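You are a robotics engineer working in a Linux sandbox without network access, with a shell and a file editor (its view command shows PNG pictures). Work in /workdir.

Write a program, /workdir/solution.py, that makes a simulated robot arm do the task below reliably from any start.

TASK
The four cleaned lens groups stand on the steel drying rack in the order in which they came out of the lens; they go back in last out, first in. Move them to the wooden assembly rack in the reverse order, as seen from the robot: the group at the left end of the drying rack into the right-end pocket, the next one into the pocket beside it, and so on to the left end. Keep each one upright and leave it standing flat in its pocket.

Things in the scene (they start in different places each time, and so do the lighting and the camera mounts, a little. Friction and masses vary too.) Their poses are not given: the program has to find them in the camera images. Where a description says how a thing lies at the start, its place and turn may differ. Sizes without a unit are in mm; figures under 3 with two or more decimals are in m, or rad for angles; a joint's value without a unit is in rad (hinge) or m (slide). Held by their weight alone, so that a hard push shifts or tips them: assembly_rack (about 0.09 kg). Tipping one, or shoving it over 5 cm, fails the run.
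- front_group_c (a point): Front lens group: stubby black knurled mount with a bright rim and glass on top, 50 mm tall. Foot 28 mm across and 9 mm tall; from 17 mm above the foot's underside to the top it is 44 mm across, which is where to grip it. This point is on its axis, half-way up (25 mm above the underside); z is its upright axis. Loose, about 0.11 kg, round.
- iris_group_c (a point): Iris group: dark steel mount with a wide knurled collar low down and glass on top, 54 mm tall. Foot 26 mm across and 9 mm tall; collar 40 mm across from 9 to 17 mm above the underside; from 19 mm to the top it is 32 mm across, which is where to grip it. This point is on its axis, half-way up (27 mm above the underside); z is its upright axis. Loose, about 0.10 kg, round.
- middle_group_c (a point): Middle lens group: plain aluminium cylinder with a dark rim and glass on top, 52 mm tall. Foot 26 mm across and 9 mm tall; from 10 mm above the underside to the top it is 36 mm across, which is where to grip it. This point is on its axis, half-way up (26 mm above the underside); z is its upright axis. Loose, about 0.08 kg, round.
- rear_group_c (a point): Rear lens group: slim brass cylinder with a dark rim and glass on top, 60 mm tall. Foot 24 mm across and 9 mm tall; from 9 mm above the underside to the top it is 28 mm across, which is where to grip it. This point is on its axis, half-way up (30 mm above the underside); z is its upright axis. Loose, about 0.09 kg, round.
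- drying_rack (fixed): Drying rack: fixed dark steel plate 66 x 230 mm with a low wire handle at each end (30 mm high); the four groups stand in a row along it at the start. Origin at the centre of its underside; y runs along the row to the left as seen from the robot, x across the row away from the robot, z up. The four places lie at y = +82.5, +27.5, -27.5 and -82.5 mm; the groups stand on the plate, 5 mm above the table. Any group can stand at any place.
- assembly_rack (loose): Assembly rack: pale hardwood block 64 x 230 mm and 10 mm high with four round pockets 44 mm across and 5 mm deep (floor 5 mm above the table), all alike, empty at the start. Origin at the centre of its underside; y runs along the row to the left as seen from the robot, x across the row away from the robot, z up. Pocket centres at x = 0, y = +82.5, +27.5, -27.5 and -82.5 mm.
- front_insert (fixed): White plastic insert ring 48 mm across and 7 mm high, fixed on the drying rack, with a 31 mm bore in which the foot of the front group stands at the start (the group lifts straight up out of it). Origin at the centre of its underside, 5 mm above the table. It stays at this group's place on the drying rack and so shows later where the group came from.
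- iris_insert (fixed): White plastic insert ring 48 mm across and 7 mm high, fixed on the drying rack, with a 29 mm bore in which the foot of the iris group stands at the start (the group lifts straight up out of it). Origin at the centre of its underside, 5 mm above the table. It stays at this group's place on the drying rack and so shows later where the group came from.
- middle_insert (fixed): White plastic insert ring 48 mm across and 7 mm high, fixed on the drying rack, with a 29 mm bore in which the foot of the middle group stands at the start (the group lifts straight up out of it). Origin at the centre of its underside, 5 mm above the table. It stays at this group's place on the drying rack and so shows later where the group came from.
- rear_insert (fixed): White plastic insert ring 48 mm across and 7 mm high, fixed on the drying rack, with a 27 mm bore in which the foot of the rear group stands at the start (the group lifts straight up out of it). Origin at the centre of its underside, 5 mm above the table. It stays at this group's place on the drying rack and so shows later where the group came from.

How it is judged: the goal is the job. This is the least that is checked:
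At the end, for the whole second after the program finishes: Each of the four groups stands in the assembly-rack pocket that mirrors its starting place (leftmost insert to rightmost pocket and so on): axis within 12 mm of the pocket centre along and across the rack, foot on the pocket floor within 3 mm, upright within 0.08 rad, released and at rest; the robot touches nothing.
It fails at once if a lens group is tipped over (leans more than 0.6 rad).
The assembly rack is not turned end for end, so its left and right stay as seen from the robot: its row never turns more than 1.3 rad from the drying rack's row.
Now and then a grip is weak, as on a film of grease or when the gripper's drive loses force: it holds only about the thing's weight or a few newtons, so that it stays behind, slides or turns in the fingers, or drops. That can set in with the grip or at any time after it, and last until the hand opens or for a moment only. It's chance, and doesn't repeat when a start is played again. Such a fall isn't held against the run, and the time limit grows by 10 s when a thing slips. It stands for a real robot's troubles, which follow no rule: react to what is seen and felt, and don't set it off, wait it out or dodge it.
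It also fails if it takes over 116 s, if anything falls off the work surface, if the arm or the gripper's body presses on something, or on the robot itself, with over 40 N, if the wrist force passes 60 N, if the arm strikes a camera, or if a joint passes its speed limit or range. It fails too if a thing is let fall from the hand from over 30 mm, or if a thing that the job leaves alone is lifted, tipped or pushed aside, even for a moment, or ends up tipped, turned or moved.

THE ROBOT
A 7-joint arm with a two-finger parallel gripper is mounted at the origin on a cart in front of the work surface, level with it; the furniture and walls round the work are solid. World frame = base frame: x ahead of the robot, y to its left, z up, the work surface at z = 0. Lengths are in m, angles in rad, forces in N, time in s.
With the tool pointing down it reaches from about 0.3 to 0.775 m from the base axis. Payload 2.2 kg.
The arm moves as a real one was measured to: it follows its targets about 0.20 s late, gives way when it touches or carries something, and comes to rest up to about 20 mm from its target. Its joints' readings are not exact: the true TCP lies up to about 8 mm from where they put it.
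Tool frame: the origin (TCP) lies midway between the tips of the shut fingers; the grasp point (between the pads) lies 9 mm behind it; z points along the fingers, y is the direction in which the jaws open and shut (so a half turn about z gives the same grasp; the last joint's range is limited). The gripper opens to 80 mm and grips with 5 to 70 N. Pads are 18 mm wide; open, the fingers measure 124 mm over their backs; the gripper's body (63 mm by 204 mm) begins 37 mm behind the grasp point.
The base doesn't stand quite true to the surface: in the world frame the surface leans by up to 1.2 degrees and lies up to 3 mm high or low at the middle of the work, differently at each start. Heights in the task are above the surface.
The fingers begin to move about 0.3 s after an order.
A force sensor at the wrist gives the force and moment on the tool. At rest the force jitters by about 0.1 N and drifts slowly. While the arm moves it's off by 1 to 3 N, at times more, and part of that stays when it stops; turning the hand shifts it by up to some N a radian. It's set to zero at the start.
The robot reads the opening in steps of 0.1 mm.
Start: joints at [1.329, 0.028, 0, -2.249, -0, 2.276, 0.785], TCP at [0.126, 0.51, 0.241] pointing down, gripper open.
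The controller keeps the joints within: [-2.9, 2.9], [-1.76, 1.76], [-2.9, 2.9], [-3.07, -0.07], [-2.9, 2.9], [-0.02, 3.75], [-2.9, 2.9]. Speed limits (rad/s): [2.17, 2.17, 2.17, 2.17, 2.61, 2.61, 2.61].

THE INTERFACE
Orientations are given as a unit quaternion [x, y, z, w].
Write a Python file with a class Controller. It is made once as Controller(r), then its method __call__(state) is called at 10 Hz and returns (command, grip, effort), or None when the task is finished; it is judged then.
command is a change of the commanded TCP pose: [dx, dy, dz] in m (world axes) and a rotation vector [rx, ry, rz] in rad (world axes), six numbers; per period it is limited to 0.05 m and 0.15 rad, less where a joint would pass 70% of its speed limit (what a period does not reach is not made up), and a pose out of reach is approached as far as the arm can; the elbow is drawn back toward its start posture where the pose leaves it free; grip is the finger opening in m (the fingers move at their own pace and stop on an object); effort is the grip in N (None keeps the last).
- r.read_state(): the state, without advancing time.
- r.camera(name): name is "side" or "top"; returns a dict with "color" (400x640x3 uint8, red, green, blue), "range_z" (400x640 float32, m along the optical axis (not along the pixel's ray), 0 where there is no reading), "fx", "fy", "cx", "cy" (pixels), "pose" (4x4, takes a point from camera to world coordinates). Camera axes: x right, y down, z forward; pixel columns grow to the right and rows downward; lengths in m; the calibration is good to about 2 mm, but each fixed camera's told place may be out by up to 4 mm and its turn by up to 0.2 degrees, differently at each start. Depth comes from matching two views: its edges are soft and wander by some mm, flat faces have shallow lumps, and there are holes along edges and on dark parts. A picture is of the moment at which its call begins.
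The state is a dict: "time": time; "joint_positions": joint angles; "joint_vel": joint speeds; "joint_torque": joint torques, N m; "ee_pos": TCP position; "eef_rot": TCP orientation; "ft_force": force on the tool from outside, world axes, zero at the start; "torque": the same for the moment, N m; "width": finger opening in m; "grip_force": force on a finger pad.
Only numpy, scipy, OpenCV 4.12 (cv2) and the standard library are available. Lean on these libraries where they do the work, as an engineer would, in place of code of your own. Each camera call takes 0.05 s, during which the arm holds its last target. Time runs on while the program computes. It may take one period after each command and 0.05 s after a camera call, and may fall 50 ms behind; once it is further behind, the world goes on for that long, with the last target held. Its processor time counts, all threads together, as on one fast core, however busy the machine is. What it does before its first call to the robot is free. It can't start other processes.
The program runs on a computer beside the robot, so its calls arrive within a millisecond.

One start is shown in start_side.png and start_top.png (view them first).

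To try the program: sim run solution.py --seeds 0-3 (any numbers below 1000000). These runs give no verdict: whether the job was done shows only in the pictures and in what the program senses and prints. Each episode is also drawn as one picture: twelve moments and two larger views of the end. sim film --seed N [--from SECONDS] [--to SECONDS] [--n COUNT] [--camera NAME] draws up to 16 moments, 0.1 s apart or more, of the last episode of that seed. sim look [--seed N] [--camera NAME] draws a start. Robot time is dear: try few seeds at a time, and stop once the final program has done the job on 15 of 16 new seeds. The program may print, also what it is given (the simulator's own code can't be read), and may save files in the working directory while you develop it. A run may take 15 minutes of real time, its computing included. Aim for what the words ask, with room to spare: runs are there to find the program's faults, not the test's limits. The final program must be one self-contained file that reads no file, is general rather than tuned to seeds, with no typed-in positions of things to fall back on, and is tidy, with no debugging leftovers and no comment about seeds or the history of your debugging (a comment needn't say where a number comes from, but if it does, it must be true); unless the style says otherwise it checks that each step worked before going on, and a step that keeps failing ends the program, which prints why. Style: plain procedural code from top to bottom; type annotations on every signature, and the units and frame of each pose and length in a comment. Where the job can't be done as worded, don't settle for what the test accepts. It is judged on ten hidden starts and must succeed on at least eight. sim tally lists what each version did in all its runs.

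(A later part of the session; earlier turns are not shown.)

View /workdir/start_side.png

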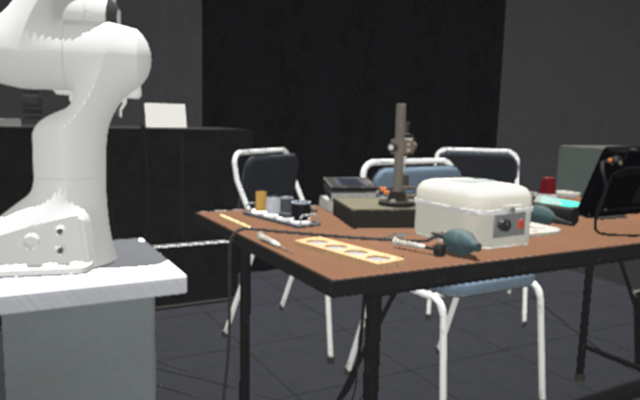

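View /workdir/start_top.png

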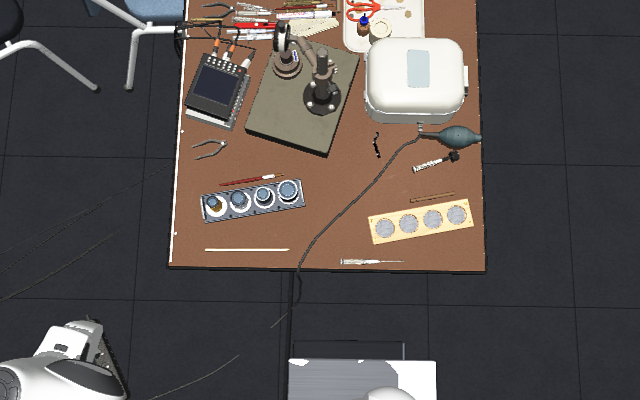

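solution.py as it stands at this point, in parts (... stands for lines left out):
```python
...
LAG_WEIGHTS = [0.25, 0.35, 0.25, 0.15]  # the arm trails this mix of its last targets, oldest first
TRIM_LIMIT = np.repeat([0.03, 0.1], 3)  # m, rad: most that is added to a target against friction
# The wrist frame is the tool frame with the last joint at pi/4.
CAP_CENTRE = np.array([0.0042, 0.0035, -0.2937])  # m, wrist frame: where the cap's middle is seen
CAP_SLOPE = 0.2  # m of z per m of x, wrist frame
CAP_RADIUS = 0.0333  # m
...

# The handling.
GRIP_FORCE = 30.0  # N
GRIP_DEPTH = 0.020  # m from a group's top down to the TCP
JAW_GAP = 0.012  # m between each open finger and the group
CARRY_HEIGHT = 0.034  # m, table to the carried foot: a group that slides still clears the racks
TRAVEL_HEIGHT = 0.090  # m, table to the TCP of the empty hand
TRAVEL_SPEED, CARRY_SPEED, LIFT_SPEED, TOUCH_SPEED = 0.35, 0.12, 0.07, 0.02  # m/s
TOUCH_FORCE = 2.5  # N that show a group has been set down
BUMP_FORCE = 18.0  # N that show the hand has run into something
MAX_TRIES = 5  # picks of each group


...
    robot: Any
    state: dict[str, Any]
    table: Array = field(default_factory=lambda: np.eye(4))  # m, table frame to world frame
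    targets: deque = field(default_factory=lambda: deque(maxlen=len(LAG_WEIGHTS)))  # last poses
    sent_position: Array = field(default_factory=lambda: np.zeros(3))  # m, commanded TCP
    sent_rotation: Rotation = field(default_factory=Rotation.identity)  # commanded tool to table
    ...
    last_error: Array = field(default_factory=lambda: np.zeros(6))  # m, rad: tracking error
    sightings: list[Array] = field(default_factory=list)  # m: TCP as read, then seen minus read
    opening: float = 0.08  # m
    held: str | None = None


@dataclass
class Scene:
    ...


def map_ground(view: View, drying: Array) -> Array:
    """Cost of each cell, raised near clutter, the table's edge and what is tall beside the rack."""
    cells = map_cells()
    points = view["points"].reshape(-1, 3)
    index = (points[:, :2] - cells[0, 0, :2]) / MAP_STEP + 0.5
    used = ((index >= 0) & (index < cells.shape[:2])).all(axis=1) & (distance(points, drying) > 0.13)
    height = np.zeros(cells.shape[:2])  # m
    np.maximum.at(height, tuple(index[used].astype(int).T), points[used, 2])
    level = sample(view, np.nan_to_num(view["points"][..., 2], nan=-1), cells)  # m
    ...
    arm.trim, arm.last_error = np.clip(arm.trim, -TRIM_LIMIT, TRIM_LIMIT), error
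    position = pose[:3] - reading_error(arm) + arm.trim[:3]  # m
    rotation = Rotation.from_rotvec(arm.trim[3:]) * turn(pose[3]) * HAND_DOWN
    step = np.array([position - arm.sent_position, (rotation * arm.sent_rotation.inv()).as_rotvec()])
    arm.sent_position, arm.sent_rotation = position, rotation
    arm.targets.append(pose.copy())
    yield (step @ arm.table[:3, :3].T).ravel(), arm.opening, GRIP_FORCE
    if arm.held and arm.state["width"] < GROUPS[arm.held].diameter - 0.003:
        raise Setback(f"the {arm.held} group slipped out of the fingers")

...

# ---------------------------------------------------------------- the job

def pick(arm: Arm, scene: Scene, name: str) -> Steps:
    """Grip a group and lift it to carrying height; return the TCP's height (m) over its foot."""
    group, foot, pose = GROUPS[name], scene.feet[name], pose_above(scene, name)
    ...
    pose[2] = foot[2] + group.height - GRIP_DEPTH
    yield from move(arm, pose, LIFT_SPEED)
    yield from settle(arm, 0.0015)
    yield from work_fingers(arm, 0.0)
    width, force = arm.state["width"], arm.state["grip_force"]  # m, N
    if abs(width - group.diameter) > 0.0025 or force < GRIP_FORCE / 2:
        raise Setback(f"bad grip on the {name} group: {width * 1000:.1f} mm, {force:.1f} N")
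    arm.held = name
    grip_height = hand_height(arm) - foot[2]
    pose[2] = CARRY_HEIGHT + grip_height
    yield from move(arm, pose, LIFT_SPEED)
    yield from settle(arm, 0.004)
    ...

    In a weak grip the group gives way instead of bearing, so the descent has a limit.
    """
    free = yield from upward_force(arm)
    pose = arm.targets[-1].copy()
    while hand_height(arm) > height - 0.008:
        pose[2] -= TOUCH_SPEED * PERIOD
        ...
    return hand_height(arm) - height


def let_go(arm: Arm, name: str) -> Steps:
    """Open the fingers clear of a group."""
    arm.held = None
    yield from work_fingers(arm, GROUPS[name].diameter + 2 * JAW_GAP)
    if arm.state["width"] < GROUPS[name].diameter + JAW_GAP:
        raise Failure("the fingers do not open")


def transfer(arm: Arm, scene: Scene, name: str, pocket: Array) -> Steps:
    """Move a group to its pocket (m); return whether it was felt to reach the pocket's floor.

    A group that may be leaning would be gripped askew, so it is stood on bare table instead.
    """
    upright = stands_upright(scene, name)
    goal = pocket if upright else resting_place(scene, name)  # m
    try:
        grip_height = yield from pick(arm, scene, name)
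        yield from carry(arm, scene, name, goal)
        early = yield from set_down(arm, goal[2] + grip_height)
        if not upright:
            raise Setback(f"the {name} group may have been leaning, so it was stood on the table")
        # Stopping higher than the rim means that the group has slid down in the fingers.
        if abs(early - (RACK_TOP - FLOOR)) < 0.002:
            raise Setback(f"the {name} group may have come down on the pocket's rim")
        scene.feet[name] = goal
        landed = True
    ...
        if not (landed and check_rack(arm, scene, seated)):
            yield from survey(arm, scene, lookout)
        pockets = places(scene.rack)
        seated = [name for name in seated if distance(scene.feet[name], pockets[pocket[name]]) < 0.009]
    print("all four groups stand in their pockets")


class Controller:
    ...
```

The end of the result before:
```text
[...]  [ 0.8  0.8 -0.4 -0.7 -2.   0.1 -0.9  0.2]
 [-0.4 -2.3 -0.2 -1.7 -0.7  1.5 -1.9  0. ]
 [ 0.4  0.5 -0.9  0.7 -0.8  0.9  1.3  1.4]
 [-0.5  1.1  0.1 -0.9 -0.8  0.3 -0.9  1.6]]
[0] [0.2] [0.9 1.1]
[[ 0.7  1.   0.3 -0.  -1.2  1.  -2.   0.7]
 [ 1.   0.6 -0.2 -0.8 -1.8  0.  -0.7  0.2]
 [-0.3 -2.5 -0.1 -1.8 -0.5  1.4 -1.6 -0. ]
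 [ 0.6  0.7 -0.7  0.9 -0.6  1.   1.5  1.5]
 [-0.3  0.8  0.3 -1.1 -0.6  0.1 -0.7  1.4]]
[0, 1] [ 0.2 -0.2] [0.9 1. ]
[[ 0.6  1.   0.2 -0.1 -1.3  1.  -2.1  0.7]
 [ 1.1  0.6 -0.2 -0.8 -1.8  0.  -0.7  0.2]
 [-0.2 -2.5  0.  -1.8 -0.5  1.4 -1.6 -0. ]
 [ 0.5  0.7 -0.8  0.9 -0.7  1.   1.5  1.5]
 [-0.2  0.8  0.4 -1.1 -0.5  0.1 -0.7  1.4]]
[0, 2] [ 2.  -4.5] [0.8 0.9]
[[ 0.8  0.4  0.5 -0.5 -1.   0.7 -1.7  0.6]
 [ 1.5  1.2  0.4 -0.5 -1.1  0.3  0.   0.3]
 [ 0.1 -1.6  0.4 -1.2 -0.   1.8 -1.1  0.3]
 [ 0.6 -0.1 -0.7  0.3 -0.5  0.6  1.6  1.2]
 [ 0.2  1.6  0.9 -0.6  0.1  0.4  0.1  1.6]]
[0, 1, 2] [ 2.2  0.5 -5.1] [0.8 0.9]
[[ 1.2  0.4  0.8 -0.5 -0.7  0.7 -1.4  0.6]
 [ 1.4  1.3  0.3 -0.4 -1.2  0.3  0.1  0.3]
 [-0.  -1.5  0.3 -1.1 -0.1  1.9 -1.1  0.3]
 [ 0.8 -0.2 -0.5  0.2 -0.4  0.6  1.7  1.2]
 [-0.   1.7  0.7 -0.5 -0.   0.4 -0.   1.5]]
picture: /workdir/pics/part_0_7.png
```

```bash
cd /workdir; python3 - <<'E'
s=open('solution.py').read()
s=s.replace('''GRIP_DEPTH =''','''WEAK_GRIP = 0.8 * GRIP_FORCE  # N on a pad, below which a group may slide
GRIP_DEPTH =''',1)
s=s.replace('''    held: str | None = None
''','''    held: str | None = None
    least_grip: float = 0.0  # N on a pad, the least since the last pick
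''')
s=s.replace('''    if arm.held and arm.state["width"] <''','''    arm.least_grip = min(arm.least_grip, arm.state["grip_force"])
    if arm.held and arm.state["width"] <''')
s=s.replace("force < GRIP_FORCE / 2","force < WEAK_GRIP").replace("    arm.held = name\n","    arm.held, arm.least_grip = name, force\n")
s=s.replace('''        # Stopping higher than the rim means that the group has slid down in the fingers.
        if abs(early - (RACK_TOP - FLOOR)) < 0.002:
''','''        if arm.least_grip < WEAK_GRIP:
            print(f"the grip on the {name} group weakened; it touched down {early * 1000:+.1f} mm high")
        elif abs(early - (RACK_TOP - FLOOR)) < 0.0022:
''')
open('solution.py','w').write(s)
E
cat > inject.py <<'E'

_C2=Controller
_carry=carry
_I={'n':0,'t':None}
_rng=np.random.default_rng()
_WHICH=int(_rng.integers(0,3))
def carry(arm,scene,name,goal):
    if _I['n']==_WHICH:
        rt=plan_route(scene,name,goal);T=np.linalg.norm(np.diff(rt,axis=0),axis=1).sum()/CARRY_SPEED
        _I['t']=arm.state['time']+_rng.uniform(0,T);_p('inject at',round(_I['t'],1),'of',round(T,1))
    _I['n']+=1
    yield from _carry(arm,scene,name,goal)
class Controller(_C2):
    def __call__(s,state):
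        out=super().__call__(state)
        if out is not None and _I['t'] and 0<=state['time']-_I['t']<0.3 and s.arm.held:
            out=(out[0],GROUPS[s.arm.held].diameter+.003,out[2])
        return out
E
cat solution.py devtail.py inject.py > dev_drop.py; sim run dev_drop.py --seeds 11-14 | grep -v -e sight -e 'pre err' -e 'grip w'
```

```text
seed 11: ran (78.1 s, 1.85 s of it while the program computed)
  peaks (forces smoothed over 0.04 s; joint_speed as a share of its limit): {'wrist_N': 6.28, 'joint_speed': 0.39}
  printed:
    6.6 inject at 8.6 of 5.7
    the rear group slipped out of the fingers
    13.1 survey {'front': array([517., 293.,   5.]), 'rear': array([436., 172.,   0.]), 'iris': array([520., 183.,   5.]), 'middle': array([518., 237.,   5.])} [ 0.4023 -0.1071  0.005   0.062 ]
    27.4 down rear early 0.9 err [-0.9  0.6 -5.9  1.5  3.   0.1] [-0.7  0.2  3.3]
    31.0 check True rack moved [1.  0.1 0.  0. ] {'rear': [-2.0, -1.1]}
    44.2 down front early -0.8 err [-0.7  0.2 -6.2  0.5  2.3  0.3] [-1.5  0.4  4.7]
    47.6 check True rack moved [ 0.1 -1.   0.   0. ] {'rear': [-2.1, -0.1], 'front': [-0.1, -0.0]}
    60.0 down middle early -0.9 err [-1.1  0.4 -6.1  0.9  4.  -0.6] [-1.1  0.2  4.5]
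    63.1 check True rack moved [ 0.1 -2.   0.   0. ] {'rear': [-2.2, 1.9], 'front': [-0.2, 2.0], 'middle': [-1.1, -0.0]}
    73.4 down iris early -1.6 err [-1.   0.2 -5.4  0.3  3.5 -1.6] [-0.9 -0.4  3.8]
    76.6 check True rack moved [-0.1  1.   0.   0. ] {'rear': [-2.1, 0.9], 'front': [-0.1, 1.0], 'middle': [-1.1, -1.0], 'iris': [0.1, -3.0]}
    all four groups stand in their pockets
    /workdir/data/r15786_1817.pkl
seed 12: ran (38.46 s, 1.86 s of it while the program computed)
  peaks (forces smoothed over 0.04 s; joint_speed as a share of its limit): {'wrist_N': 4.25, 'joint_speed': 0.38}
  printed:
    19.9 down rear early 0.1 err [-0.5 -0.8 -9.1 -3.   0.6  0.1] [-1.4 -0.5  3.5]
    23.7 check True rack moved [0. 0. 0. 0.] {'rear': [0.0, 1.0]}
    28.1 inject at 31.6 of 5.8
    the middle group slipped out of the fingers
    stopped: the middle group is not seen standing anywhere
    /workdir/data/r15740_1820.pkl
seed 13: ran (18.92 s, 1.77 s of it while the program computed)
  peaks (forces smoothed over 0.04 s; joint_speed as a share of its limit): {'wrist_N': 2.11, 'joint_speed': 0.37}
  printed:
    8.8 inject at 12.0 of 6.2
    the rear group slipped out of the fingers
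    stopped: the rear group is not seen standing anywhere
    /workdir/data/r15723_1821.pkl
seed 14: ran (51.27 s, 1.82 s of it while the program computed)
  peaks (forces smoothed over 0.04 s; joint_speed as a share of its limit): {'wrist_N': 4.03, 'joint_speed': 0.37}
  printed:
    18.7 down rear early 0.2 err [ -0.4  -0.2 -13.2  -1.1   1.2   0.1] [-1.  -0.6  3.4]
    22.4 check True rack moved [ 0.  0.  0. -6.] {'rear': [-1.5, 0.9]}
    36.2 down iris early 0.2 err [ -0.4  -0.3 -13.2  -1.1   1.1  -0.1] [-0.6 -0.1  1.6]
    39.6 check True rack moved [-0.2  1.   0.   0. ] {'rear': [-1.2, -0.1], 'iris': [0.2, 2.0]}
    43.3 inject at 43.8 of 3.9
    the middle group slipped out of the fingers
    stopped: the middle group is not seen standing anywhere
    /workdir/data/r15754_1827.pkl
seed 11 drawn, picture: /workdir/pics/film_37_11.png
seed 12 drawn, picture: /workdir/pics/film_37_12.png
seed 13 drawn, picture: /workdir/pics/film_37_13.png
seed 14 drawn, picture: /workdir/pics/film_37_14.png
4 run
```

```bash
cd /workdir; python3 - <<'E'
import pickle,cv2,numpy as np
rows=[]
for f in ('r15740_1820','r15723_1821','r15754_1827'):
    L=pickle.load(open(f'data/{f}.pkl','rb'))
    a=cv2.resize(L['views'][-1][1]['color'][130:290,150:500,::-1],None,fx=2.6,fy=2.6,interpolation=cv2.INTER_CUBIC)
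    b=cv2.resize(L['side']['color'][150:310,150:500,::-1],None,fx=2.6,fy=2.6,interpolation=cv2.INTER_CUBIC)
    rows.append(np.hstack([a,b]))
    k=max(i for i,t in enumerate(L['ticks']) if t[4])
    for st,t,e,tr,h,o in L['ticks'][k-8:k+8]: print(round(st['time'],1),(st['ee_pos']*1e3).round(),round(st['width']*1e3,1),round(st['grip_force']))
    print()
cv2.imwrite('a.png',np.vstack(rows))
E
```

View /workdir/a.png

```text
31.4 [525.  42.  67.] 35.4 30
31.5 [517.  50.  62.] 35.4 30
31.6 [508.  58.  59.] 35.4 30
31.7 [498.  67.  59.] 35.4 30
31.8 [488.  76.  63.] 35.4 30
31.9 [478.  85.  67.] 35.4 30
32.0 [469.  94.  70.] 38.3 0
32.1 [460. 102.  72.] 38.9 0
32.2 [452. 111.  71.] 38.9 0
32.3 [445. 119.  69.] 32.8 0
32.4 [440. 129.  68.] 23.2 0
32.5 [437. 137.  68.] 13.3 0
32.6 [436. 140.  68.] 3.5 0
32.7 [436. 141.  68.] 9.7 0
32.8 [436. 141.  68.] 19.2 0
32.9 [436. 141.  68.] 29.1 0

11.8 [547.  19.  70.] 27.4 30
11.9 [539.  28.  66.] 27.4 30
12.1 [528.  36.  64.] 27.4 30
12.2 [517.  45.  66.] 27.4 30
12.2 [507.  54.  70.] 27.4 30
12.3 [498.  62.  75.] 27.4 30
12.4 [489.  71.  78.] 30.4 0
12.6 [480.  79.  79.] 30.9 0
12.7 [472.  88.  78.] 31.0 0
12.8 [466.  97.  76.] 24.8 0
12.8 [462. 107.  75.] 15.3 0
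12.9 [460. 116.  75.] 5.3 0
13.1 [460. 119.  75.] 0.7 0
13.2 [460. 119.  75.] 6.8 0
13.2 [460. 119.  75.] 16.4 0
13.3 [460. 119.  75.] 26.3 0

43.6 [471. -99.  70.] 35.4 30
43.7 [ 474. -102.   72.] 35.4 30
43.8 [ 481. -105.   73.] 35.4 30
43.9 [ 490. -109.   74.] 35.4 30
44.0 [ 500. -110.   73.] 35.4 30
44.1 [ 511. -109.   71.] 35.4 30
44.2 [ 522. -105.   69.] 38.3 0
44.3 [532. -97.  68.] 38.9 0
44.4 [540. -87.  67.] 38.9 0
44.5 [544. -74.  66.] 32.8 0
44.6 [547. -61.  67.] 23.2 0
44.7 [549. -52.  67.] 13.3 0
44.8 [549. -49.  67.] 3.5 0
44.9 [549. -49.  67.] 9.7 0
45.0 [549. -49.  67.] 19.2 0
45.1 [549. -49.  67.] 29.1 0
```

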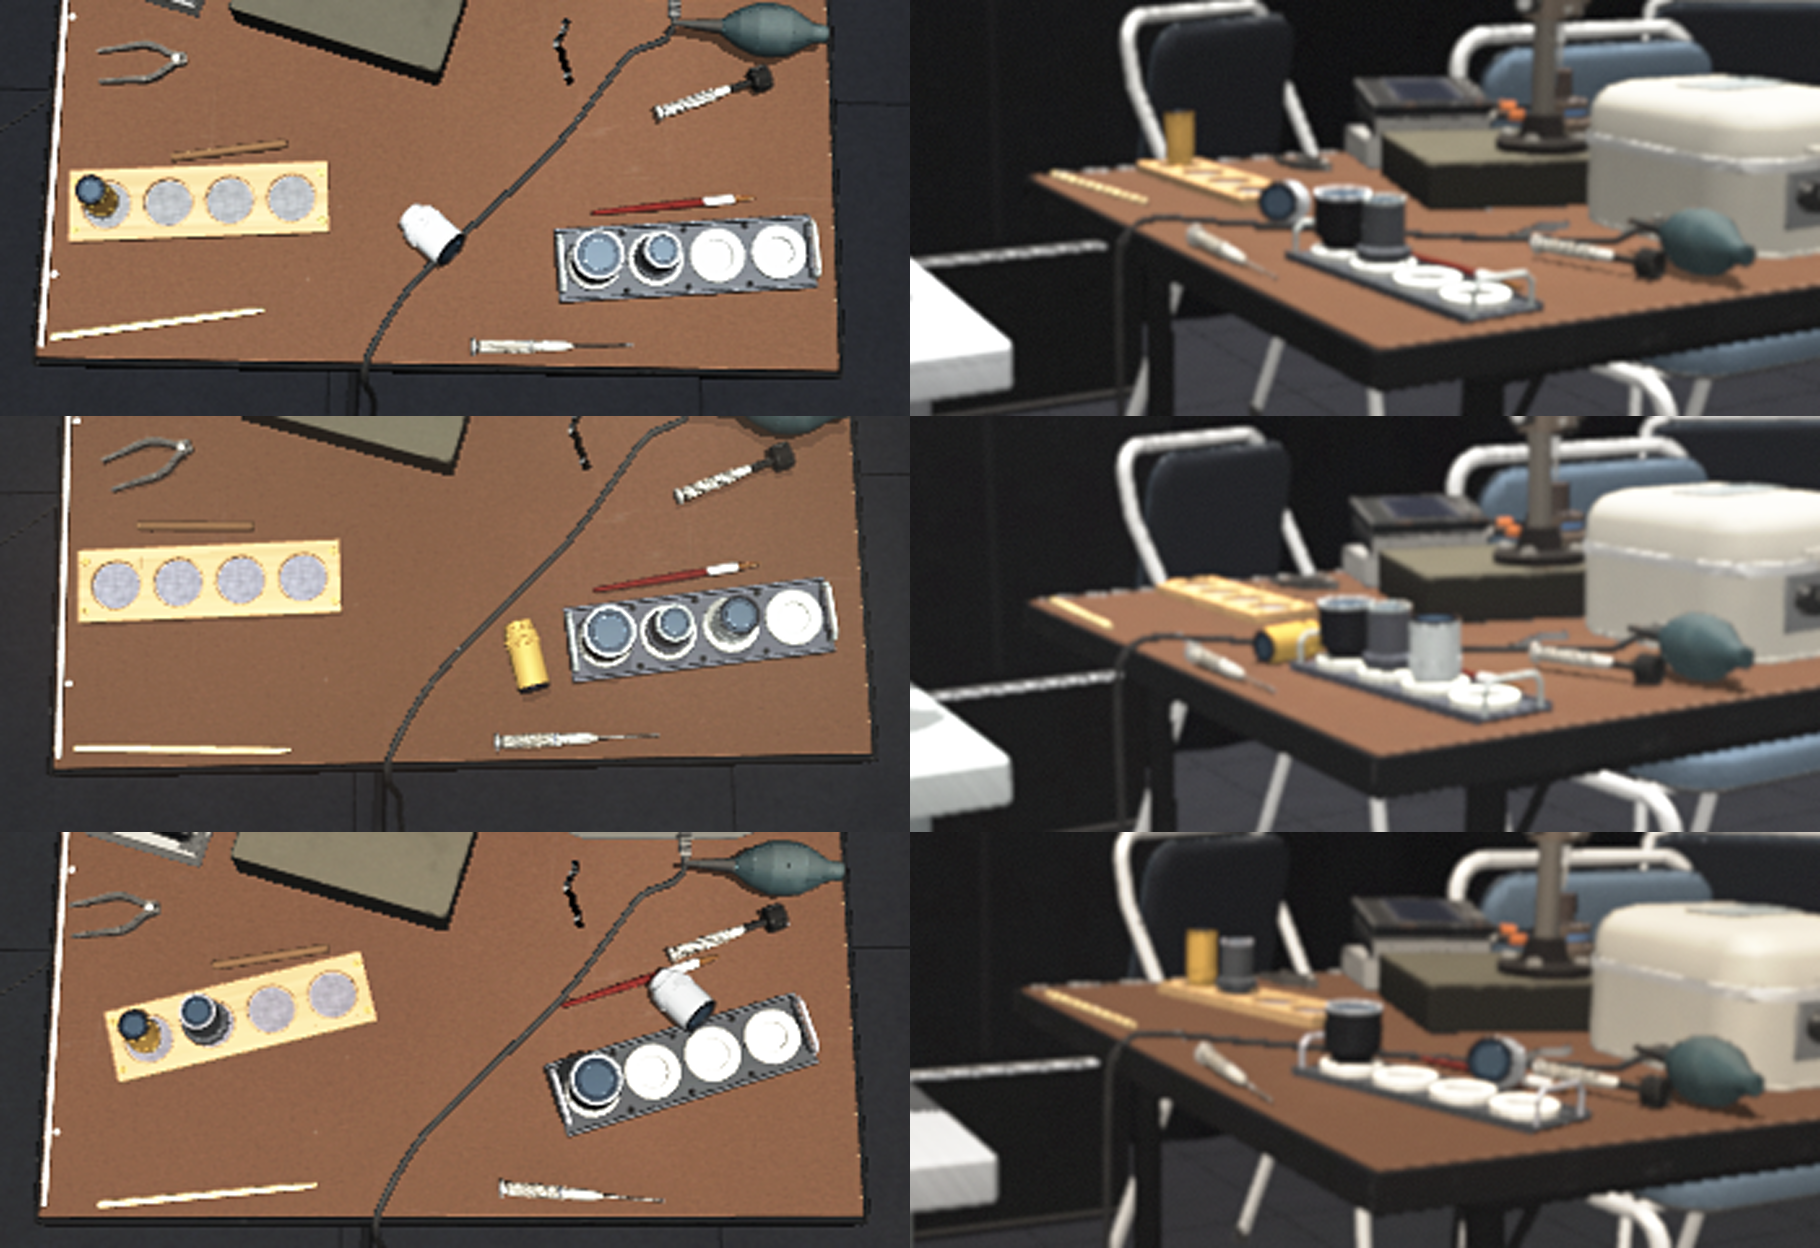

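```bash
cd /workdir; python3 - <<'E'
s=open('solution.py').read()
s=s.replace('''WEAK_GRIP = 0.8''','''FIRM_GRIP = 60.0  # N, once the grip on a held group has been felt to weaken
WEAK_GRIP = 0.8''',1)
s=s.replace('''    yield (step @ arm.table[:3, :3].T).ravel(), arm.opening, GRIP_FORCE
''','''    effort = FIRM_GRIP if arm.held and arm.least_grip < WEAK_GRIP else GRIP_FORCE  # N
    yield (step @ arm.table[:3, :3].T).ravel(), arm.opening, effort
''')
open('solution.py','w').write(s)
E
cat > margins.py <<'E'
import solution as S,pickle,glob,numpy as np,sys
from scipy.spatial.transform import Rotation
np.set_printoptions(suppress=True,linewidth=200,precision=2)
class R:
    def __init__(s,st,c): s.c=c;s.st=st
    def read_state(s): return s.st
    def camera(s,n): return s.c
ls=S.least_squares;fits=[]
def spy(*a,**k): r=ls(*a,**k);fits.append(r);return r
S.least_squares=spy
for f in sys.argv[1:]:
    L=pickle.load(open(f,'rb'));inl=[];rs=[];gs=[]
    if 'scene' not in L: continue
    sc=L['scene']
    for st,c,T in L['views'][2:]:
        v=S.look(S.Arm(R(st,c),{}));arm=S.Arm(None,st,T);p,rot=S.read_hand(arm)
        ev=[a for t,a in L['ev'] if abs(t-st['time'])<1e-6]
        if any(a[0]=='sight' for a in ev):
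            w=rot*S.turn(np.pi/4-st['joint_positions'][6]);S.find_cap(v,p+w.apply(S.CAP_CENTRE),w.as_matrix());inl.append(int((abs(fits[-1].fun)<.0015).sum()))
        for a in ev:
            if a[0]=='check':
                rs.append(S.match_rack(v,sc['rack'],(.004,.004),[sc['rack'][3]],.001)[0]);gs+=[S.match_group(v,n,sc['feet'][n],(.015,.015))[1].max() for n in a[4]]
    print(f,'cap inliers',min(inl),'rack',np.array(rs),'group',round(min(gs),2))
E
python3 margins.py data/r15[1-9]*.pkl
cat > inject.py <<'E'

_C2=Controller
_I={'n':0,'t':None}
_MODE=MODE
_move=move
def move(arm,poses,speed,guarded=True):
    if _MODE==0 and arm.held and speed==LIFT_SPEED:
        _I['n']+=1
        if _I['n']==2: _I['t']=arm.state['time']+.05
    yield from _move(arm,poses,speed,guarded)
_sh=sight_hand
def sight_hand(arm):
    if _MODE==1 and arm.held:
        _I['n']+=1
        if _I['n']==3: _I['t']=arm.state['time']
    yield from _sh(arm)
class Controller(_C2):
    def __call__(s,state):
        out=super().__call__(state)
        if out is not None and _I['t'] and 0<=state['time']-_I['t']<(0.8,0.3)[_MODE] and s.arm.held:
            out=(out[0],GROUPS[s.arm.held].diameter+.002,out[2])
        return out
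E
for m in 0 1; do (cat solution.py devtail.py; sed "s/=MODE/=$m/" inject.py) > dev_drop$m.py; sim run dev_drop$m.py --seeds $((15+m)) | grep -v -e sight -e 'pre err' -e 'grip w '; done
```

```text
data/r15106_1488.pkl cap inliers 39 rack [0.85 0.77 0.69 0.71] group 0.83
data/r15122_1490.pkl cap inliers 49 rack [0.86 0.83 0.78 0.78 0.75 0.74] group 0.85
data/r15521_1643.pkl cap inliers 49 rack [0.81 0.77 0.74 0.72] group 0.85
data/r15530_1641.pkl cap inliers 44 rack [0.79 0.75 0.7  0.69] group 0.84
data/r15540_1640.pkl cap inliers 38 rack [0.78 0.73 0.7  0.67] group 0.82
data/r15564_1642.pkl cap inliers 41 rack [0.85 0.75 0.7  0.69] group 0.82
data/r15612_1677.pkl cap inliers 44 rack [0.83 0.76 0.71 0.65] group 0.81
data/r15614_1685.pkl cap inliers 42 rack [0.85 0.8  0.73 0.7 ] group 0.86
data/r15740_1820.pkl cap inliers 45 rack [0.85] group 0.85
data/r15754_1827.pkl cap inliers 38 rack [0.84 0.78] group 0.86
data/r15786_1817.pkl cap inliers 42 rack [0.83 0.75 0.67 0.7 ] group 0.81
seed 15: ran (81.05 s, 1.8 s of it while the program computed)
  peaks (forces smoothed over 0.04 s; joint_speed as a share of its limit): {'wrist_N': 5.0, 'joint_speed': 0.38}
  printed:
    18.2 down middle early -3.4 err [-0.9  1.1 -7.6  2.7  2.9  0.5] [-1.8  0.4  4.5]
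    22.0 check True rack moved [0. 0. 0. 0.] {'middle': [0.0, -3.0]}
    the front group slipped out of the fingers
    29.3 survey {'front': array([439., 302.,   5.]), 'iris': array([444., 191.,   5.]), 'rear': array([442., 246.,   5.]), 'middle': array([ 474., -204.,    5.])} [ 0.4636 -0.1194  0.005   0.13  ]
    45.0 down front early -3.4 err [-0.7  0.4 -5.6  0.7  2.1 -2.1] [-1.3  0.4  2.8]
    48.4 check True rack moved [ 0.1 -1.   0.   0. ] {'middle': [-0.4, -1.8], 'front': [0.9, -2.0]}
    62.0 down rear early -1.7 err [-1.1  0.4 -5.3  0.6  3.2 -2.9] [-1.2  0.4  2.8]
    65.0 check True rack moved [0. 0. 0. 0.] {'middle': [-0.4, -1.8], 'front': [0.9, -2.0], 'rear': [0.0, -1.0]}
    76.5 down iris early -1.3 err [-1.2 -0.  -7.7 -0.7  4.   0.9] [-1.2  0.1  3.1]
    79.7 check True rack moved [ 0.  0.  0. -6.] {'middle': [0.1, -1.8], 'front': [1.0, -2.0], 'rear': [-0.2, -1.0], 'iris': [0.5, -2.1]}
    all four groups stand in their pockets
    /workdir/data/r15948_1941.pkl
seed 15 drawn, picture: /workdir/pics/film_38_15.png
1 run
seed 16: ran (100.84 s, 2.69 s of it while the program computed)
  peaks (forces smoothed over 0.04 s; joint_speed as a share of its limit): {'wrist_N': 4.99, 'joint_speed': 0.42}
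  printed:
    19.8 down front early -0.1 err [ -0.4  -0.2 -10.9  -1.1   1.2  -0.1] [-0.1 -0.3  2.5]
    23.4 check True rack moved [ 1.   0.3  0.  -6. ] {'front': [-0.4, 2.6]}
    38.1 down iris early 0.7 err [ -0.5  -0.2 -13.7  -1.3   1.9  -0.1] [-0.2 -0.7  1.7]
    41.4 check True rack moved [-0.3  1.   0.   0. ] {'front': [-0.2, 1.6], 'iris': [1.3, 2.0]}
    the rear group slipped out of the fingers
    55.0 survey {'front': array([465., 289.,   5.]), 'iris': array([482., 237.,   5.]), 'middle': array([433., -62.,   5.]), 'rear': array([496., 187.,   5.])} [0.488  0.2091 0.005  0.276 ]
    66.8 down rear early -1.1 err [-1.1 -0.6 -4.9  0.8  4.4 -1.3] [ 0.1 -0.3  2.4]
    the rear group may have been leaning, so it was stood on the table
    70.6 survey {'front': array([465., 289.,   5.]), 'rear': array([431., 149.,   0.]), 'iris': array([482., 237.,   5.]), 'middle': array([433., -62.,   5.])} [0.4882 0.2081 0.005  0.276 ]
    82.5 down rear early 1.1 err [ -0.6  -0.2 -16.1   0.3   2.8   0.1] [-1.2 -0.4  4.4]
    85.5 check True rack moved [0. 0. 0. 6.] {'front': [-0.2, 1.7], 'iris': [1.5, 2.5], 'rear': [-0.2, -1.0]}
    96.3 down middle early -0.4 err [ -0.9  -0.  -12.6   1.3   2.3   0. ] [-0.3 -0.2  1.9]
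    99.4 check True rack moved [0. 0. 0. 0.] {'front': [-0.2, 1.7], 'iris': [1.5, 2.5], 'rear': [-0.2, -1.0], 'middle': [0.0, 1.0]}
    all four groups stand in their pockets
    /workdir/data/r16057_1964.pkl
seed 16 drawn, picture: /workdir/pics/film_39_16.png
1 run
```

```bash
cd /workdir; cat > zs.py <<'E'
import pickle,glob,numpy as np
np.set_printoptions(suppress=True,linewidth=200,precision=1)
R=[]
for f in sorted(glob.glob('data/r1*.pkl')):
    L=pickle.load(open(f,'rb'));s=[];rows=[]
    for t,a in L['ev']:
        if a[0]=='sight': s.append(a[1])
        if a[0]=='down' and abs(s[-1][1]-s[-2][1])>120 and not any(t-14<k[0]['time']<t and k[4] and k[0]['grip_force']<24 for k in L['ticks']):
            rows.append([a[3],s[-1][5]-s[-2][5],s[-1][1]-s[-2][1],np.hypot(*s[-1][:2])-np.hypot(*s[-2][:2])])
    R+=rows
    if rows: print(f,np.array(rows)[:,0],np.array(rows)[:,1])
R=np.array(R)
for k in (0,.25,.5,.75,1): e=R[:,0]-k*R[:,1];print(k,e.mean().round(2),e.std().round(2),e.min(),e.max())
A=np.c_[R[:,1:],np.ones(len(R))];w=np.linalg.lstsq(A,R[:,0],rcond=None)[0];print(w*100,(R[:,0]-A@w).std())
E
python3 zs.py
```

```text
data/r14806_1340.pkl [0.4] [0.6]
data/r14863_1339.pkl [-2.3 -1.6 -2.8 -1.9] [ 0.3  1.1 -1.2  0.3]
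data/r15094_1489.pkl [-0.   0.1  1.   1. ] [-2.4 -1.7  0.2  0.1]
data/r15096_1497.pkl [-1.6  0.3 -0.4 -0.2] [0.4 2.3 0.5 1.1]
data/r15106_1488.pkl [ 0.1 -0.4 -0.4 -1.3] [ 0.4 -0.4  0.  -1.6]
data/r15122_1490.pkl [ 0.8  0.6 -0.7 -0.9] [ 0.7  0.3 -1.7 -1.7]
data/r15521_1643.pkl [1.4 0.2 0.2] [3.3 1.1 0.8]
data/r15530_1641.pkl [ 0.5  0.7 -0.3 -0.2] [ 0.   0.3 -1.3 -0.4]
data/r15540_1640.pkl [ 0.7 -1.4  0.1  1. ] [ 1.9 -0.9  1.7  2.6]
data/r15564_1642.pkl [ 0.9  0.1 -0.7] [ 1.3  1.3 -1. ]
data/r15612_1677.pkl [0.5 1.4 0.6] [0.1 1.2 0.6]
data/r15614_1685.pkl [ 0.4  0.7 -0.7] [ 0.7  1.3 -1. ]
data/r15740_1820.pkl [0.1] [0.9]
data/r15754_1827.pkl [0.2 0.2] [-0.6 -0.7]
data/r15786_1817.pkl [ 0.9 -0.8 -0.9 -1.6] [2.1 1.6 1.4 0. ]
data/r15948_1941.pkl [-3.4 -3.4 -1.7 -1.3] [-2.7 -2.9 -0.1 -1. ]
data/r16057_1964.pkl [-0.1  0.7 -0.4] [-2.  -0.5 -1.4]
0 -0.28 1.12 -3.4 1.4
0.25 -0.31 0.98 -2.725 1.0999999999999999
0.5 -0.33 0.94 -2.4499999999999997 1.2
0.75 -0.36 1.02 -2.525 1.7999999999999998
1 -0.38 1.2 -2.7 2.4
[ 58.4   0.1   0.3 -33.3] 0.6586862189971044
```

```bash
cd /workdir; python3 - <<'E'
s=open('solution.py').read()
s=s.replace("elif abs(early - (RACK_TOP - FLOOR)) < 0.0022:","elif RIM_BAND[0] < early < RIM_BAND[1]:")
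s=s.replace('''BUMP_FORCE =''','''RIM_BAND = (0.0033, 0.008)  # m above a pocket's floor at which a touch may be on its rim
SEAT_TOLERANCE = 0.009  # m from a group's axis to the centre of its pocket
BUMP_FORCE =''',1)
s=s.replace('''        seated = [name for name in seated if distance(scene.feet[name], pockets[pocket[name]]) < 0.009]
    print("all four groups stand in their pockets")
''','''        off_centre = {name: distance(scene.feet[name], pockets[pocket[name]]) for name in row}  # m
        seated = [name for name in seated if off_centre[name] < SEAT_TOLERANCE]
    for name in row:
        print(f"{name} group: pocket {pocket[name] + 1} from the left, "
              f"{off_centre[name] * 1000:.1f} mm off centre")
''')
s=s.replace('''            print(f"the grip on the {name} group weakened; it touched down {early * 1000:+.1f} mm high")''','''            print(f"the grip on the {name} group weakened; it slid about {early * 1000:+.0f} mm")''')
s=s.replace('''    step = np.array([position - arm.sent_position, (rotation * arm.sent_rotation.inv()).as_rotvec()])
''','''    twist = rotation * arm.sent_rotation.inv()
    step = np.array([position - arm.sent_position, twist.as_rotvec()])  # m, rad
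''')
s=s.replace('''    used = ((index >= 0) & (index < cells.shape[:2])).all(axis=1) & (distance(points, drying) > 0.13)
''','''    on_map = ((index >= 0) & (index < cells.shape[:2])).all(axis=1)
    used = on_map & (distance(points, drying) > 0.13)  # the groups will move, so they are left out
''')
s=s.replace("raised near clutter, the table's edge and what is tall beside the rack.","raised near clutter, the table's edge and tall things; drying is a pose.")
s=s.replace("    grip_height = hand_height(arm) - foot[2]\n","    grip_height = hand_height(arm) - foot[2]  # m\n")
s=s.replace("goal[2] + grip_height)\n","goal[2] + grip_height)  # m\n").replace("yield from pick(arm, scene, name)\n","yield from pick(arm, scene, name)  # m\n")
s=s.replace("    free = yield from upward_force(arm)\n","    free = yield from upward_force(arm)  # N\n")
s=s.replace("# m, wrist frame: where the cap's middle is seen","# m, wrist frame, calibrated by trial placements")
s=s.replace("targets: deque = field(default_factory=lambda: deque(maxlen=len(LAG_WEIGHTS)))  # last poses","targets: deque[Array] = field(default_factory=lambda: deque(maxlen=len(LAG_WEIGHTS)))  # poses")
open('solution.py','w').write(s)
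E
awk 'length>100{print FILENAME": "FNR": "length}' solution.py; sim run solution.py --seeds 1000-1003; sim run solution.py --seeds 1004-1007
```

```text
solution.py: 306: 101
seed 1000: ran (73.97 s, 1.07 s of it while the program computed)
  peaks (forces smoothed over 0.04 s; joint_speed as a share of its limit): {'wrist_N': 7.35, 'joint_speed': 0.36}
  printed:
    front group: pocket 4 from the left, 2.4 mm off centre
    iris group: pocket 3 from the left, 1.7 mm off centre
    middle group: pocket 2 from the left, 0.8 mm off centre
    rear group: pocket 1 from the left, 1.9 mm off centre
seed 1001: ran (68.28 s, 0.97 s of it while the program computed)
  peaks (forces smoothed over 0.04 s; joint_speed as a share of its limit): {'wrist_N': 7.28, 'joint_speed': 0.4}
  printed:
    middle group: pocket 4 from the left, 1.1 mm off centre
    iris group: pocket 3 from the left, 1.4 mm off centre
    front group: pocket 2 from the left, 1.2 mm off centre
    rear group: pocket 1 from the left, 0.5 mm off centre
seed 1002: ran (96.79 s, 2.69 s of it while the program computed)
  peaks (forces smoothed over 0.04 s; joint_speed as a share of its limit): {'wrist_N': 4.44, 'joint_speed': 0.39}
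  printed:
    bad grip on the rear group: 27.8 mm, 5.5 N
    bad grip on the rear group: 27.8 mm, 3.7 N
    the grip on the rear group weakened; it slid about -1 mm
    middle group: pocket 4 from the left, 1.0 mm off centre
    rear group: pocket 3 from the left, 2.4 mm off centre
    iris group: pocket 2 from the left, 0.5 mm off centre
    front group: pocket 1 from the left, 1.2 mm off centre
seed 1003: ran (75.46 s, 1.06 s of it while the program computed)
  peaks (forces smoothed over 0.04 s; joint_speed as a share of its limit): {'wrist_N': 9.74, 'joint_speed': 0.41}
  printed:
    rear group: pocket 4 from the left, 2.8 mm off centre
    front group: pocket 3 from the left, 0.7 mm off centre
    middle group: pocket 2 from the left, 1.2 mm off centre
    iris group: pocket 1 from the left, 1.5 mm off centre
seed 1000 drawn, picture: /workdir/pics/film_43_1000.png
seed 1001 drawn, picture: /workdir/pics/film_43_1001.png
seed 1002 drawn, picture: /workdir/pics/film_43_1002.png
seed 1003 drawn, picture: /workdir/pics/film_43_1003.png
4 run
seed 1004: ran (71.86 s, 1.06 s of it while the program computed)
  peaks (forces smoothed over 0.04 s; joint_speed as a share of its limit): {'wrist_N': 6.2, 'joint_speed': 0.37}
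  printed:
    iris group: pocket 4 from the left, 1.1 mm off centre
    front group: pocket 3 from the left, 1.0 mm off centre
    middle group: pocket 2 from the left, 1.1 mm off centre
    rear group: pocket 1 from the left, 1.3 mm off centre
seed 1005: ran (65.98 s, 0.97 s of it while the program computed)
  peaks (forces smoothed over 0.04 s; joint_speed as a share of its limit): {'wrist_N': 5.17, 'joint_speed': 0.4}
  printed:
    iris group: pocket 4 from the left, 2.1 mm off centre
    rear group: pocket 3 from the left, 0.0 mm off centre
    front group: pocket 2 from the left, 2.0 mm off centre
    middle group: pocket 1 from the left, 0.5 mm off centre
seed 1006: ran (86.33 s, 1.93 s of it while the program computed)
  peaks (forces smoothed over 0.04 s; joint_speed as a share of its limit): {'wrist_N': 5.09, 'joint_speed': 0.38}
  printed:
    bad grip on the iris group: 31.5 mm, 22.5 N
    middle group: pocket 4 from the left, 1.0 mm off centre
    rear group: pocket 3 from the left, 1.0 mm off centre
    iris group: pocket 2 from the left, 2.4 mm off centre
    front group: pocket 1 from the left, 0.8 mm off centre
seed 1007: ran (73.4 s, 1.0 s of it while the program computed)
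  peaks (forces smoothed over 0.04 s; joint_speed as a share of its limit): {'wrist_N': 4.21, 'joint_speed': 0.36}
  printed:
    the grip on the iris group weakened; it slid about -1 mm
    iris group: pocket 4 from the left, 2.0 mm off centre
    middle group: pocket 3 from the left, 1.1 mm off centre
    rear group: pocket 2 from the left, 1.2 mm off centre
    front group: pocket 1 from the left, 0.9 mm off centre
seed 1004 drawn, picture: /workdir/pics/film_47_1004.png
seed 1005 drawn, picture: /workdir/pics/film_47_1005.png
seed 1006 drawn, picture: /workdir/pics/film_47_1006.png
seed 1007 drawn, picture: /workdir/pics/film_47_1007.png
4 run
```

View /workdir/pics/film_43_1002.png

```bash
cd /workdir; python3 - <<'E'
s=open('solution.py').read()
a=s.index("    yield from work_fingers(arm, 0.0)\n");b=s.index("    grip_height = hand_height(arm)")
s=s[:a]+"    yield from grip(arm, name)\n"+s[b:]
s=s.replace('''def pick(arm''','''def let_go(arm: Arm, name: str) -> Steps:
    """Open the fingers clear of a group."""
    arm.held = None
    yield from work_fingers(arm, GROUPS[name].diameter + 2 * JAW_GAP)
    if arm.state["width"] < GROUPS[name].diameter + JAW_GAP:
        raise Failure("the fingers do not open")


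def grip(arm: Arm, name: str) -> Steps:
    """Close the fingers on a group, and take hold afresh if the grip feels weak."""
    for _ in range(MAX_TRIES):
        yield from work_fingers(arm, 0.0)
        width, force = arm.state["width"], arm.state["grip_force"]  # m, N
        if abs(width - GROUPS[name].diameter) > 0.0025:
            raise Setback(f"the fingers closed to {width * 1000:.1f} mm on the {name} group")
        if force >= WEAK_GRIP:
            arm.held, arm.least_grip = name, force
            return
        print(f"weak grip on the {name} group: {force:.1f} N")
        yield from let_go(arm, name)
    raise Failure(f"the grip on the {name} group stays weak")


def pick(arm''',1)
a=s.rindex("def let_go(");b=s.index("def transfer(")
s=s[:a]+s[b:]
s=s.replace("MAX_TRIES = 5  # picks of each group","MAX_TRIES = 5  # for each group, and for each grip")
s=s.replace("Cost of each cell, raised near clutter, the table's edge and tall things; drying is a pose.","Cost of each cell, raised near clutter, table edges and tall things; drying is a pose.")
open('solution.py','w').write(s)
E
awk 'length>100{print FNR": "$0}' solution.py; sed -n '/^# ---* the job/,$p' solution.py
```

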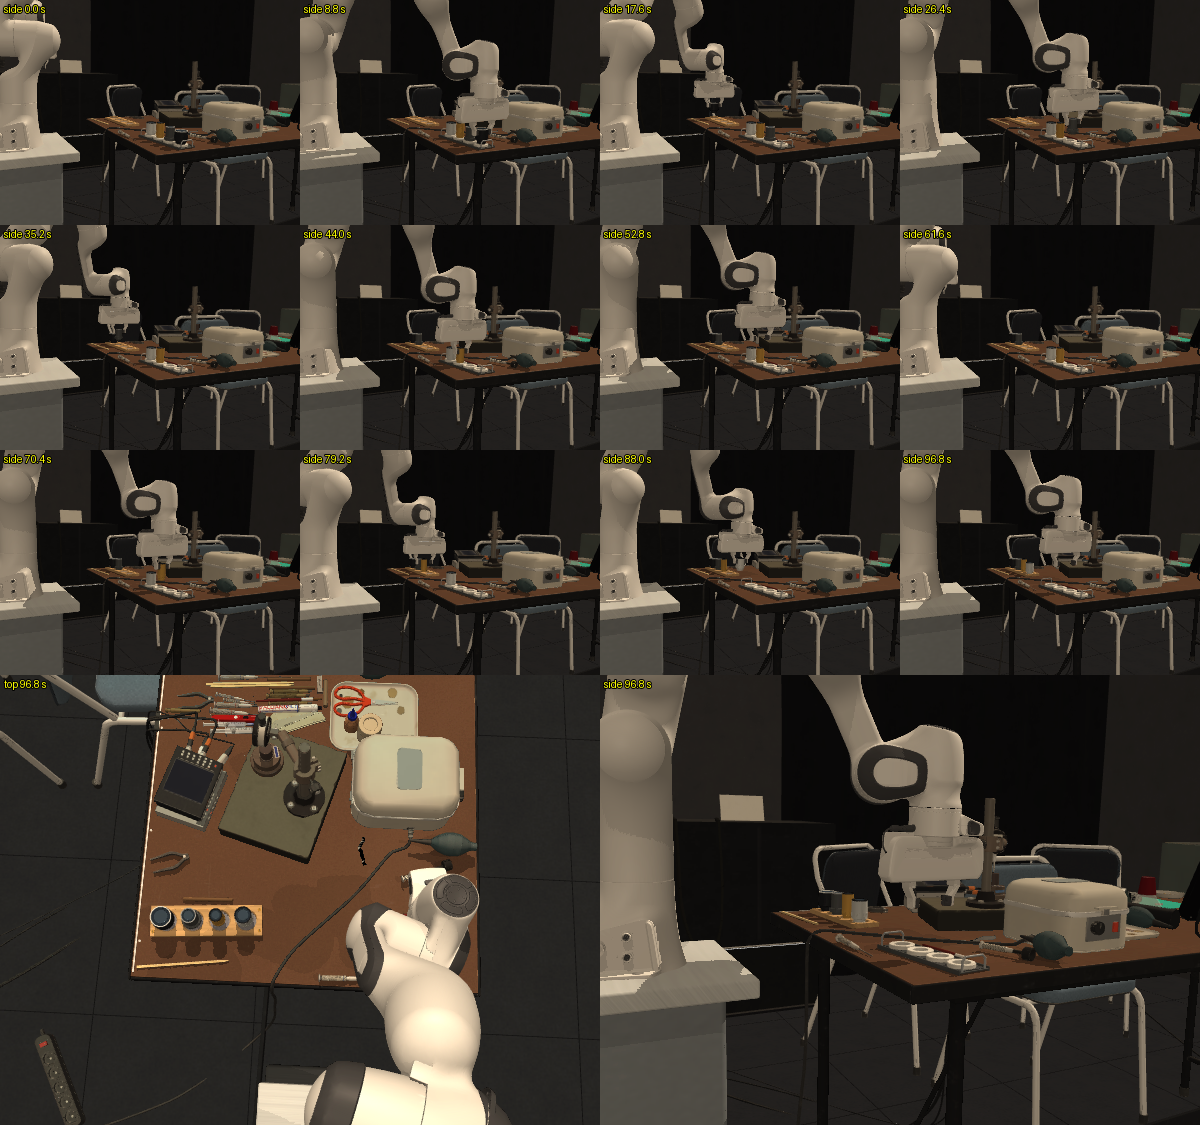

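```text
# ---------------------------------------------------------------- the job

def let_go(arm: Arm, name: str) -> Steps:
    """Open the fingers clear of a group."""
    arm.held = None
    yield from work_fingers(arm, GROUPS[name].diameter + 2 * JAW_GAP)
    if arm.state["width"] < GROUPS[name].diameter + JAW_GAP:
        raise Failure("the fingers do not open")


def grip(arm: Arm, name: str) -> Steps:
    """Close the fingers on a group, and take hold afresh if the grip feels weak."""
    for _ in range(MAX_TRIES):
        yield from work_fingers(arm, 0.0)
        width, force = arm.state["width"], arm.state["grip_force"]  # m, N
        if abs(width - GROUPS[name].diameter) > 0.0025:
            raise Setback(f"the fingers closed to {width * 1000:.1f} mm on the {name} group")
        if force >= WEAK_GRIP:
            arm.held, arm.least_grip = name, force
            return
        print(f"weak grip on the {name} group: {force:.1f} N")
        yield from let_go(arm, name)
    raise Failure(f"the grip on the {name} group stays weak")


def pick(arm: Arm, scene: Scene, name: str) -> Steps:
    """Grip a group and lift it to carrying height; return the TCP's height (m) over its foot."""
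    group, foot, pose = GROUPS[name], scene.feet[name], pose_above(scene, name)
    arm.opening = group.diameter + 2 * JAW_GAP
    if np.linalg.norm(pose - arm.targets[-1]) > 0.001:
        yield from travel(arm, pose)
    yield from sight_hand(arm)
    pose[2] = foot[2] + group.height - GRIP_DEPTH
    yield from move(arm, pose, LIFT_SPEED)
    yield from settle(arm, 0.0015)
    yield from grip(arm, name)
    grip_height = hand_height(arm) - foot[2]  # m
    pose[2] = CARRY_HEIGHT + grip_height
    yield from move(arm, pose, LIFT_SPEED)
    yield from settle(arm, 0.004)
    return grip_height


def carry(arm: Arm, scene: Scene, name: str, goal: Array) -> Steps:
    """Carry the held group level to over the goal (m) and line it up there."""
    route = plan_route(scene, name, goal)
    height, yaw = arm.targets[-1][2:]  # m, rad
    yaws = np.linspace(yaw, scene.rack[3], len(route) + 1)[1:]  # rad
    yield from move(arm, np.c_[route, np.full(len(route), height), yaws], CARRY_SPEED)
    yield from sight_hand(arm)
    yield from settle(arm, 0.002)


def set_down(arm: Arm, height: float) -> Steps:
    """Lower the held group until it bears; return how far (m) above height (m) the TCP stops.

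    In a weak grip the group gives way instead of bearing, so the descent has a limit.
    """
    free = yield from upward_force(arm)  # N
    pose = arm.targets[-1].copy()
    while hand_height(arm) > height - 0.008:
        pose[2] -= TOUCH_SPEED * PERIOD
        if pose[2] < height - 0.035:
            raise Failure("the arm does not come down")
        yield from tick(arm, pose, feedback=[1, 1, 0, 1, 1, 1])
        if arm.state["ft_force"][2] - free > TOUCH_FORCE:
            if (yield from upward_force(arm)) - free > TOUCH_FORCE:
                break
    return hand_height(arm) - height


def transfer(arm: Arm, scene: Scene, name: str, pocket: Array) -> Steps:
    """Move a group to its pocket (m); return whether it was felt to reach the pocket's floor.

    A group that may be leaning would be gripped askew, so it is stood on bare table instead.
    """
    upright = stands_upright(scene, name)
    goal = pocket if upright else resting_place(scene, name)  # m
    try:
        grip_height = yield from pick(arm, scene, name)  # m
        yield from carry(arm, scene, name, goal)
        early = yield from set_down(arm, goal[2] + grip_height)  # m
        if not upright:
            raise Setback(f"the {name} group may have been leaning, so it was stood on the table")
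        if arm.least_grip < WEAK_GRIP:
            print(f"the grip on the {name} group weakened; it slid about {early * 1000:+.0f} mm")
        elif RIM_BAND[0] < early < RIM_BAND[1]:
            raise Setback(f"the {name} group may have come down on the pocket's rim")
        scene.feet[name] = goal
        landed = True
    except Setback as setback:
        print(setback)
        landed = False
    yield from let_go(arm, name)
    return landed


def check_rack(arm: Arm, scene: Scene, names: list[str]) -> bool:
    """Update the assembly rack and the named groups; False if one is not where it was left."""
    view = look(arm)
    rack = track_rack(view, scene.rack)
    feet = {name: track_group(view, name, scene.feet[name]) for name in names}
    if rack is None or any(foot is None for foot in feet.values()):
        return False
    scene.rack = rack
    scene.feet.update(feet)
    return True


def survey(arm: Arm, scene: Scene, lookout: Array) -> Steps:
    """Withdraw to the lookout pose and find the assembly rack and every group afresh."""
    yield from travel(arm, lookout)
    view = look(arm)
    scene.rack, scene.feet = find_rack(view), find_groups(view)
    for name, foot in scene.feet.items():
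        on_table = track_group(view, name, foot * [1, 1, 0])
        if on_table is not None and on_bare_table(scene, on_table):
            scene.feet[name] = on_table


def do_job(arm: Arm) -> Steps:
    """Survey the table, then move and check one group after another."""
    arm.table = find_table(look(arm))
    view = look(arm)
    feet = find_groups(view)
    row = sorted(feet, key=lambda name: -feet[name][1])  # left to right
    drying = fit_row(np.array([feet[name] for name in row]))
    scene = Scene(feet, drying, find_rack(view), map_ground(view, drying))
    pocket = {name: index for index, name in enumerate(reversed(row))}
    order = sorted(row, key=lambda name: -distance(feet[name], scene.rack))  # far pockets first

    arm.sent_position, arm.sent_rotation = read_hand(arm)
    lookout = np.r_[arm.sent_position, (arm.sent_rotation * HAND_DOWN.inv()).as_rotvec()[2]]  # pose
    over_drying = np.r_[drying[:2], TRAVEL_HEIGHT, drying[3]]  # pose
    arm.targets.extend([lookout] * len(LAG_WEIGHTS))

    seated: list[str] = []
    tries: Counter[str] = Counter()
    while waiting := [name for name in order if name not in seated]:
        name = waiting[0]
        tries[name] += 1
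        if tries[name] > MAX_TRIES:
            raise Failure(f"the {name} group is not seated after {MAX_TRIES} tries")
        landed = yield from transfer(arm, scene, name, places(scene.rack)[pocket[name]])
        if landed:
            seated.append(name)
            yield from travel(arm, pose_above(scene, waiting[1]) if waiting[1:] else over_drying)
        if not (landed and check_rack(arm, scene, seated)):
            yield from survey(arm, scene, lookout)
        pockets = places(scene.rack)
        off_centre = {name: distance(scene.feet[name], pockets[pocket[name]]) for name in row}  # m
        seated = [name for name in seated if off_centre[name] < SEAT_TOLERANCE]
    for name in row:
        print(f"{name} group: pocket {pocket[name] + 1} from the left, "
              f"{off_centre[name] * 1000:.1f} mm off centre")


class Controller:
    def __init__(self, r: Any) -> None:
        self.arm = Arm(r, r.read_state())
        self.steps = do_job(self.arm)

    def __call__(self, state: dict[str, Any]) -> Command | None:
        self.arm.state = state
        try:
            return next(self.steps, None)
        except Failure as failure:
            print(f"stopped: {failure}")
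            return None
```

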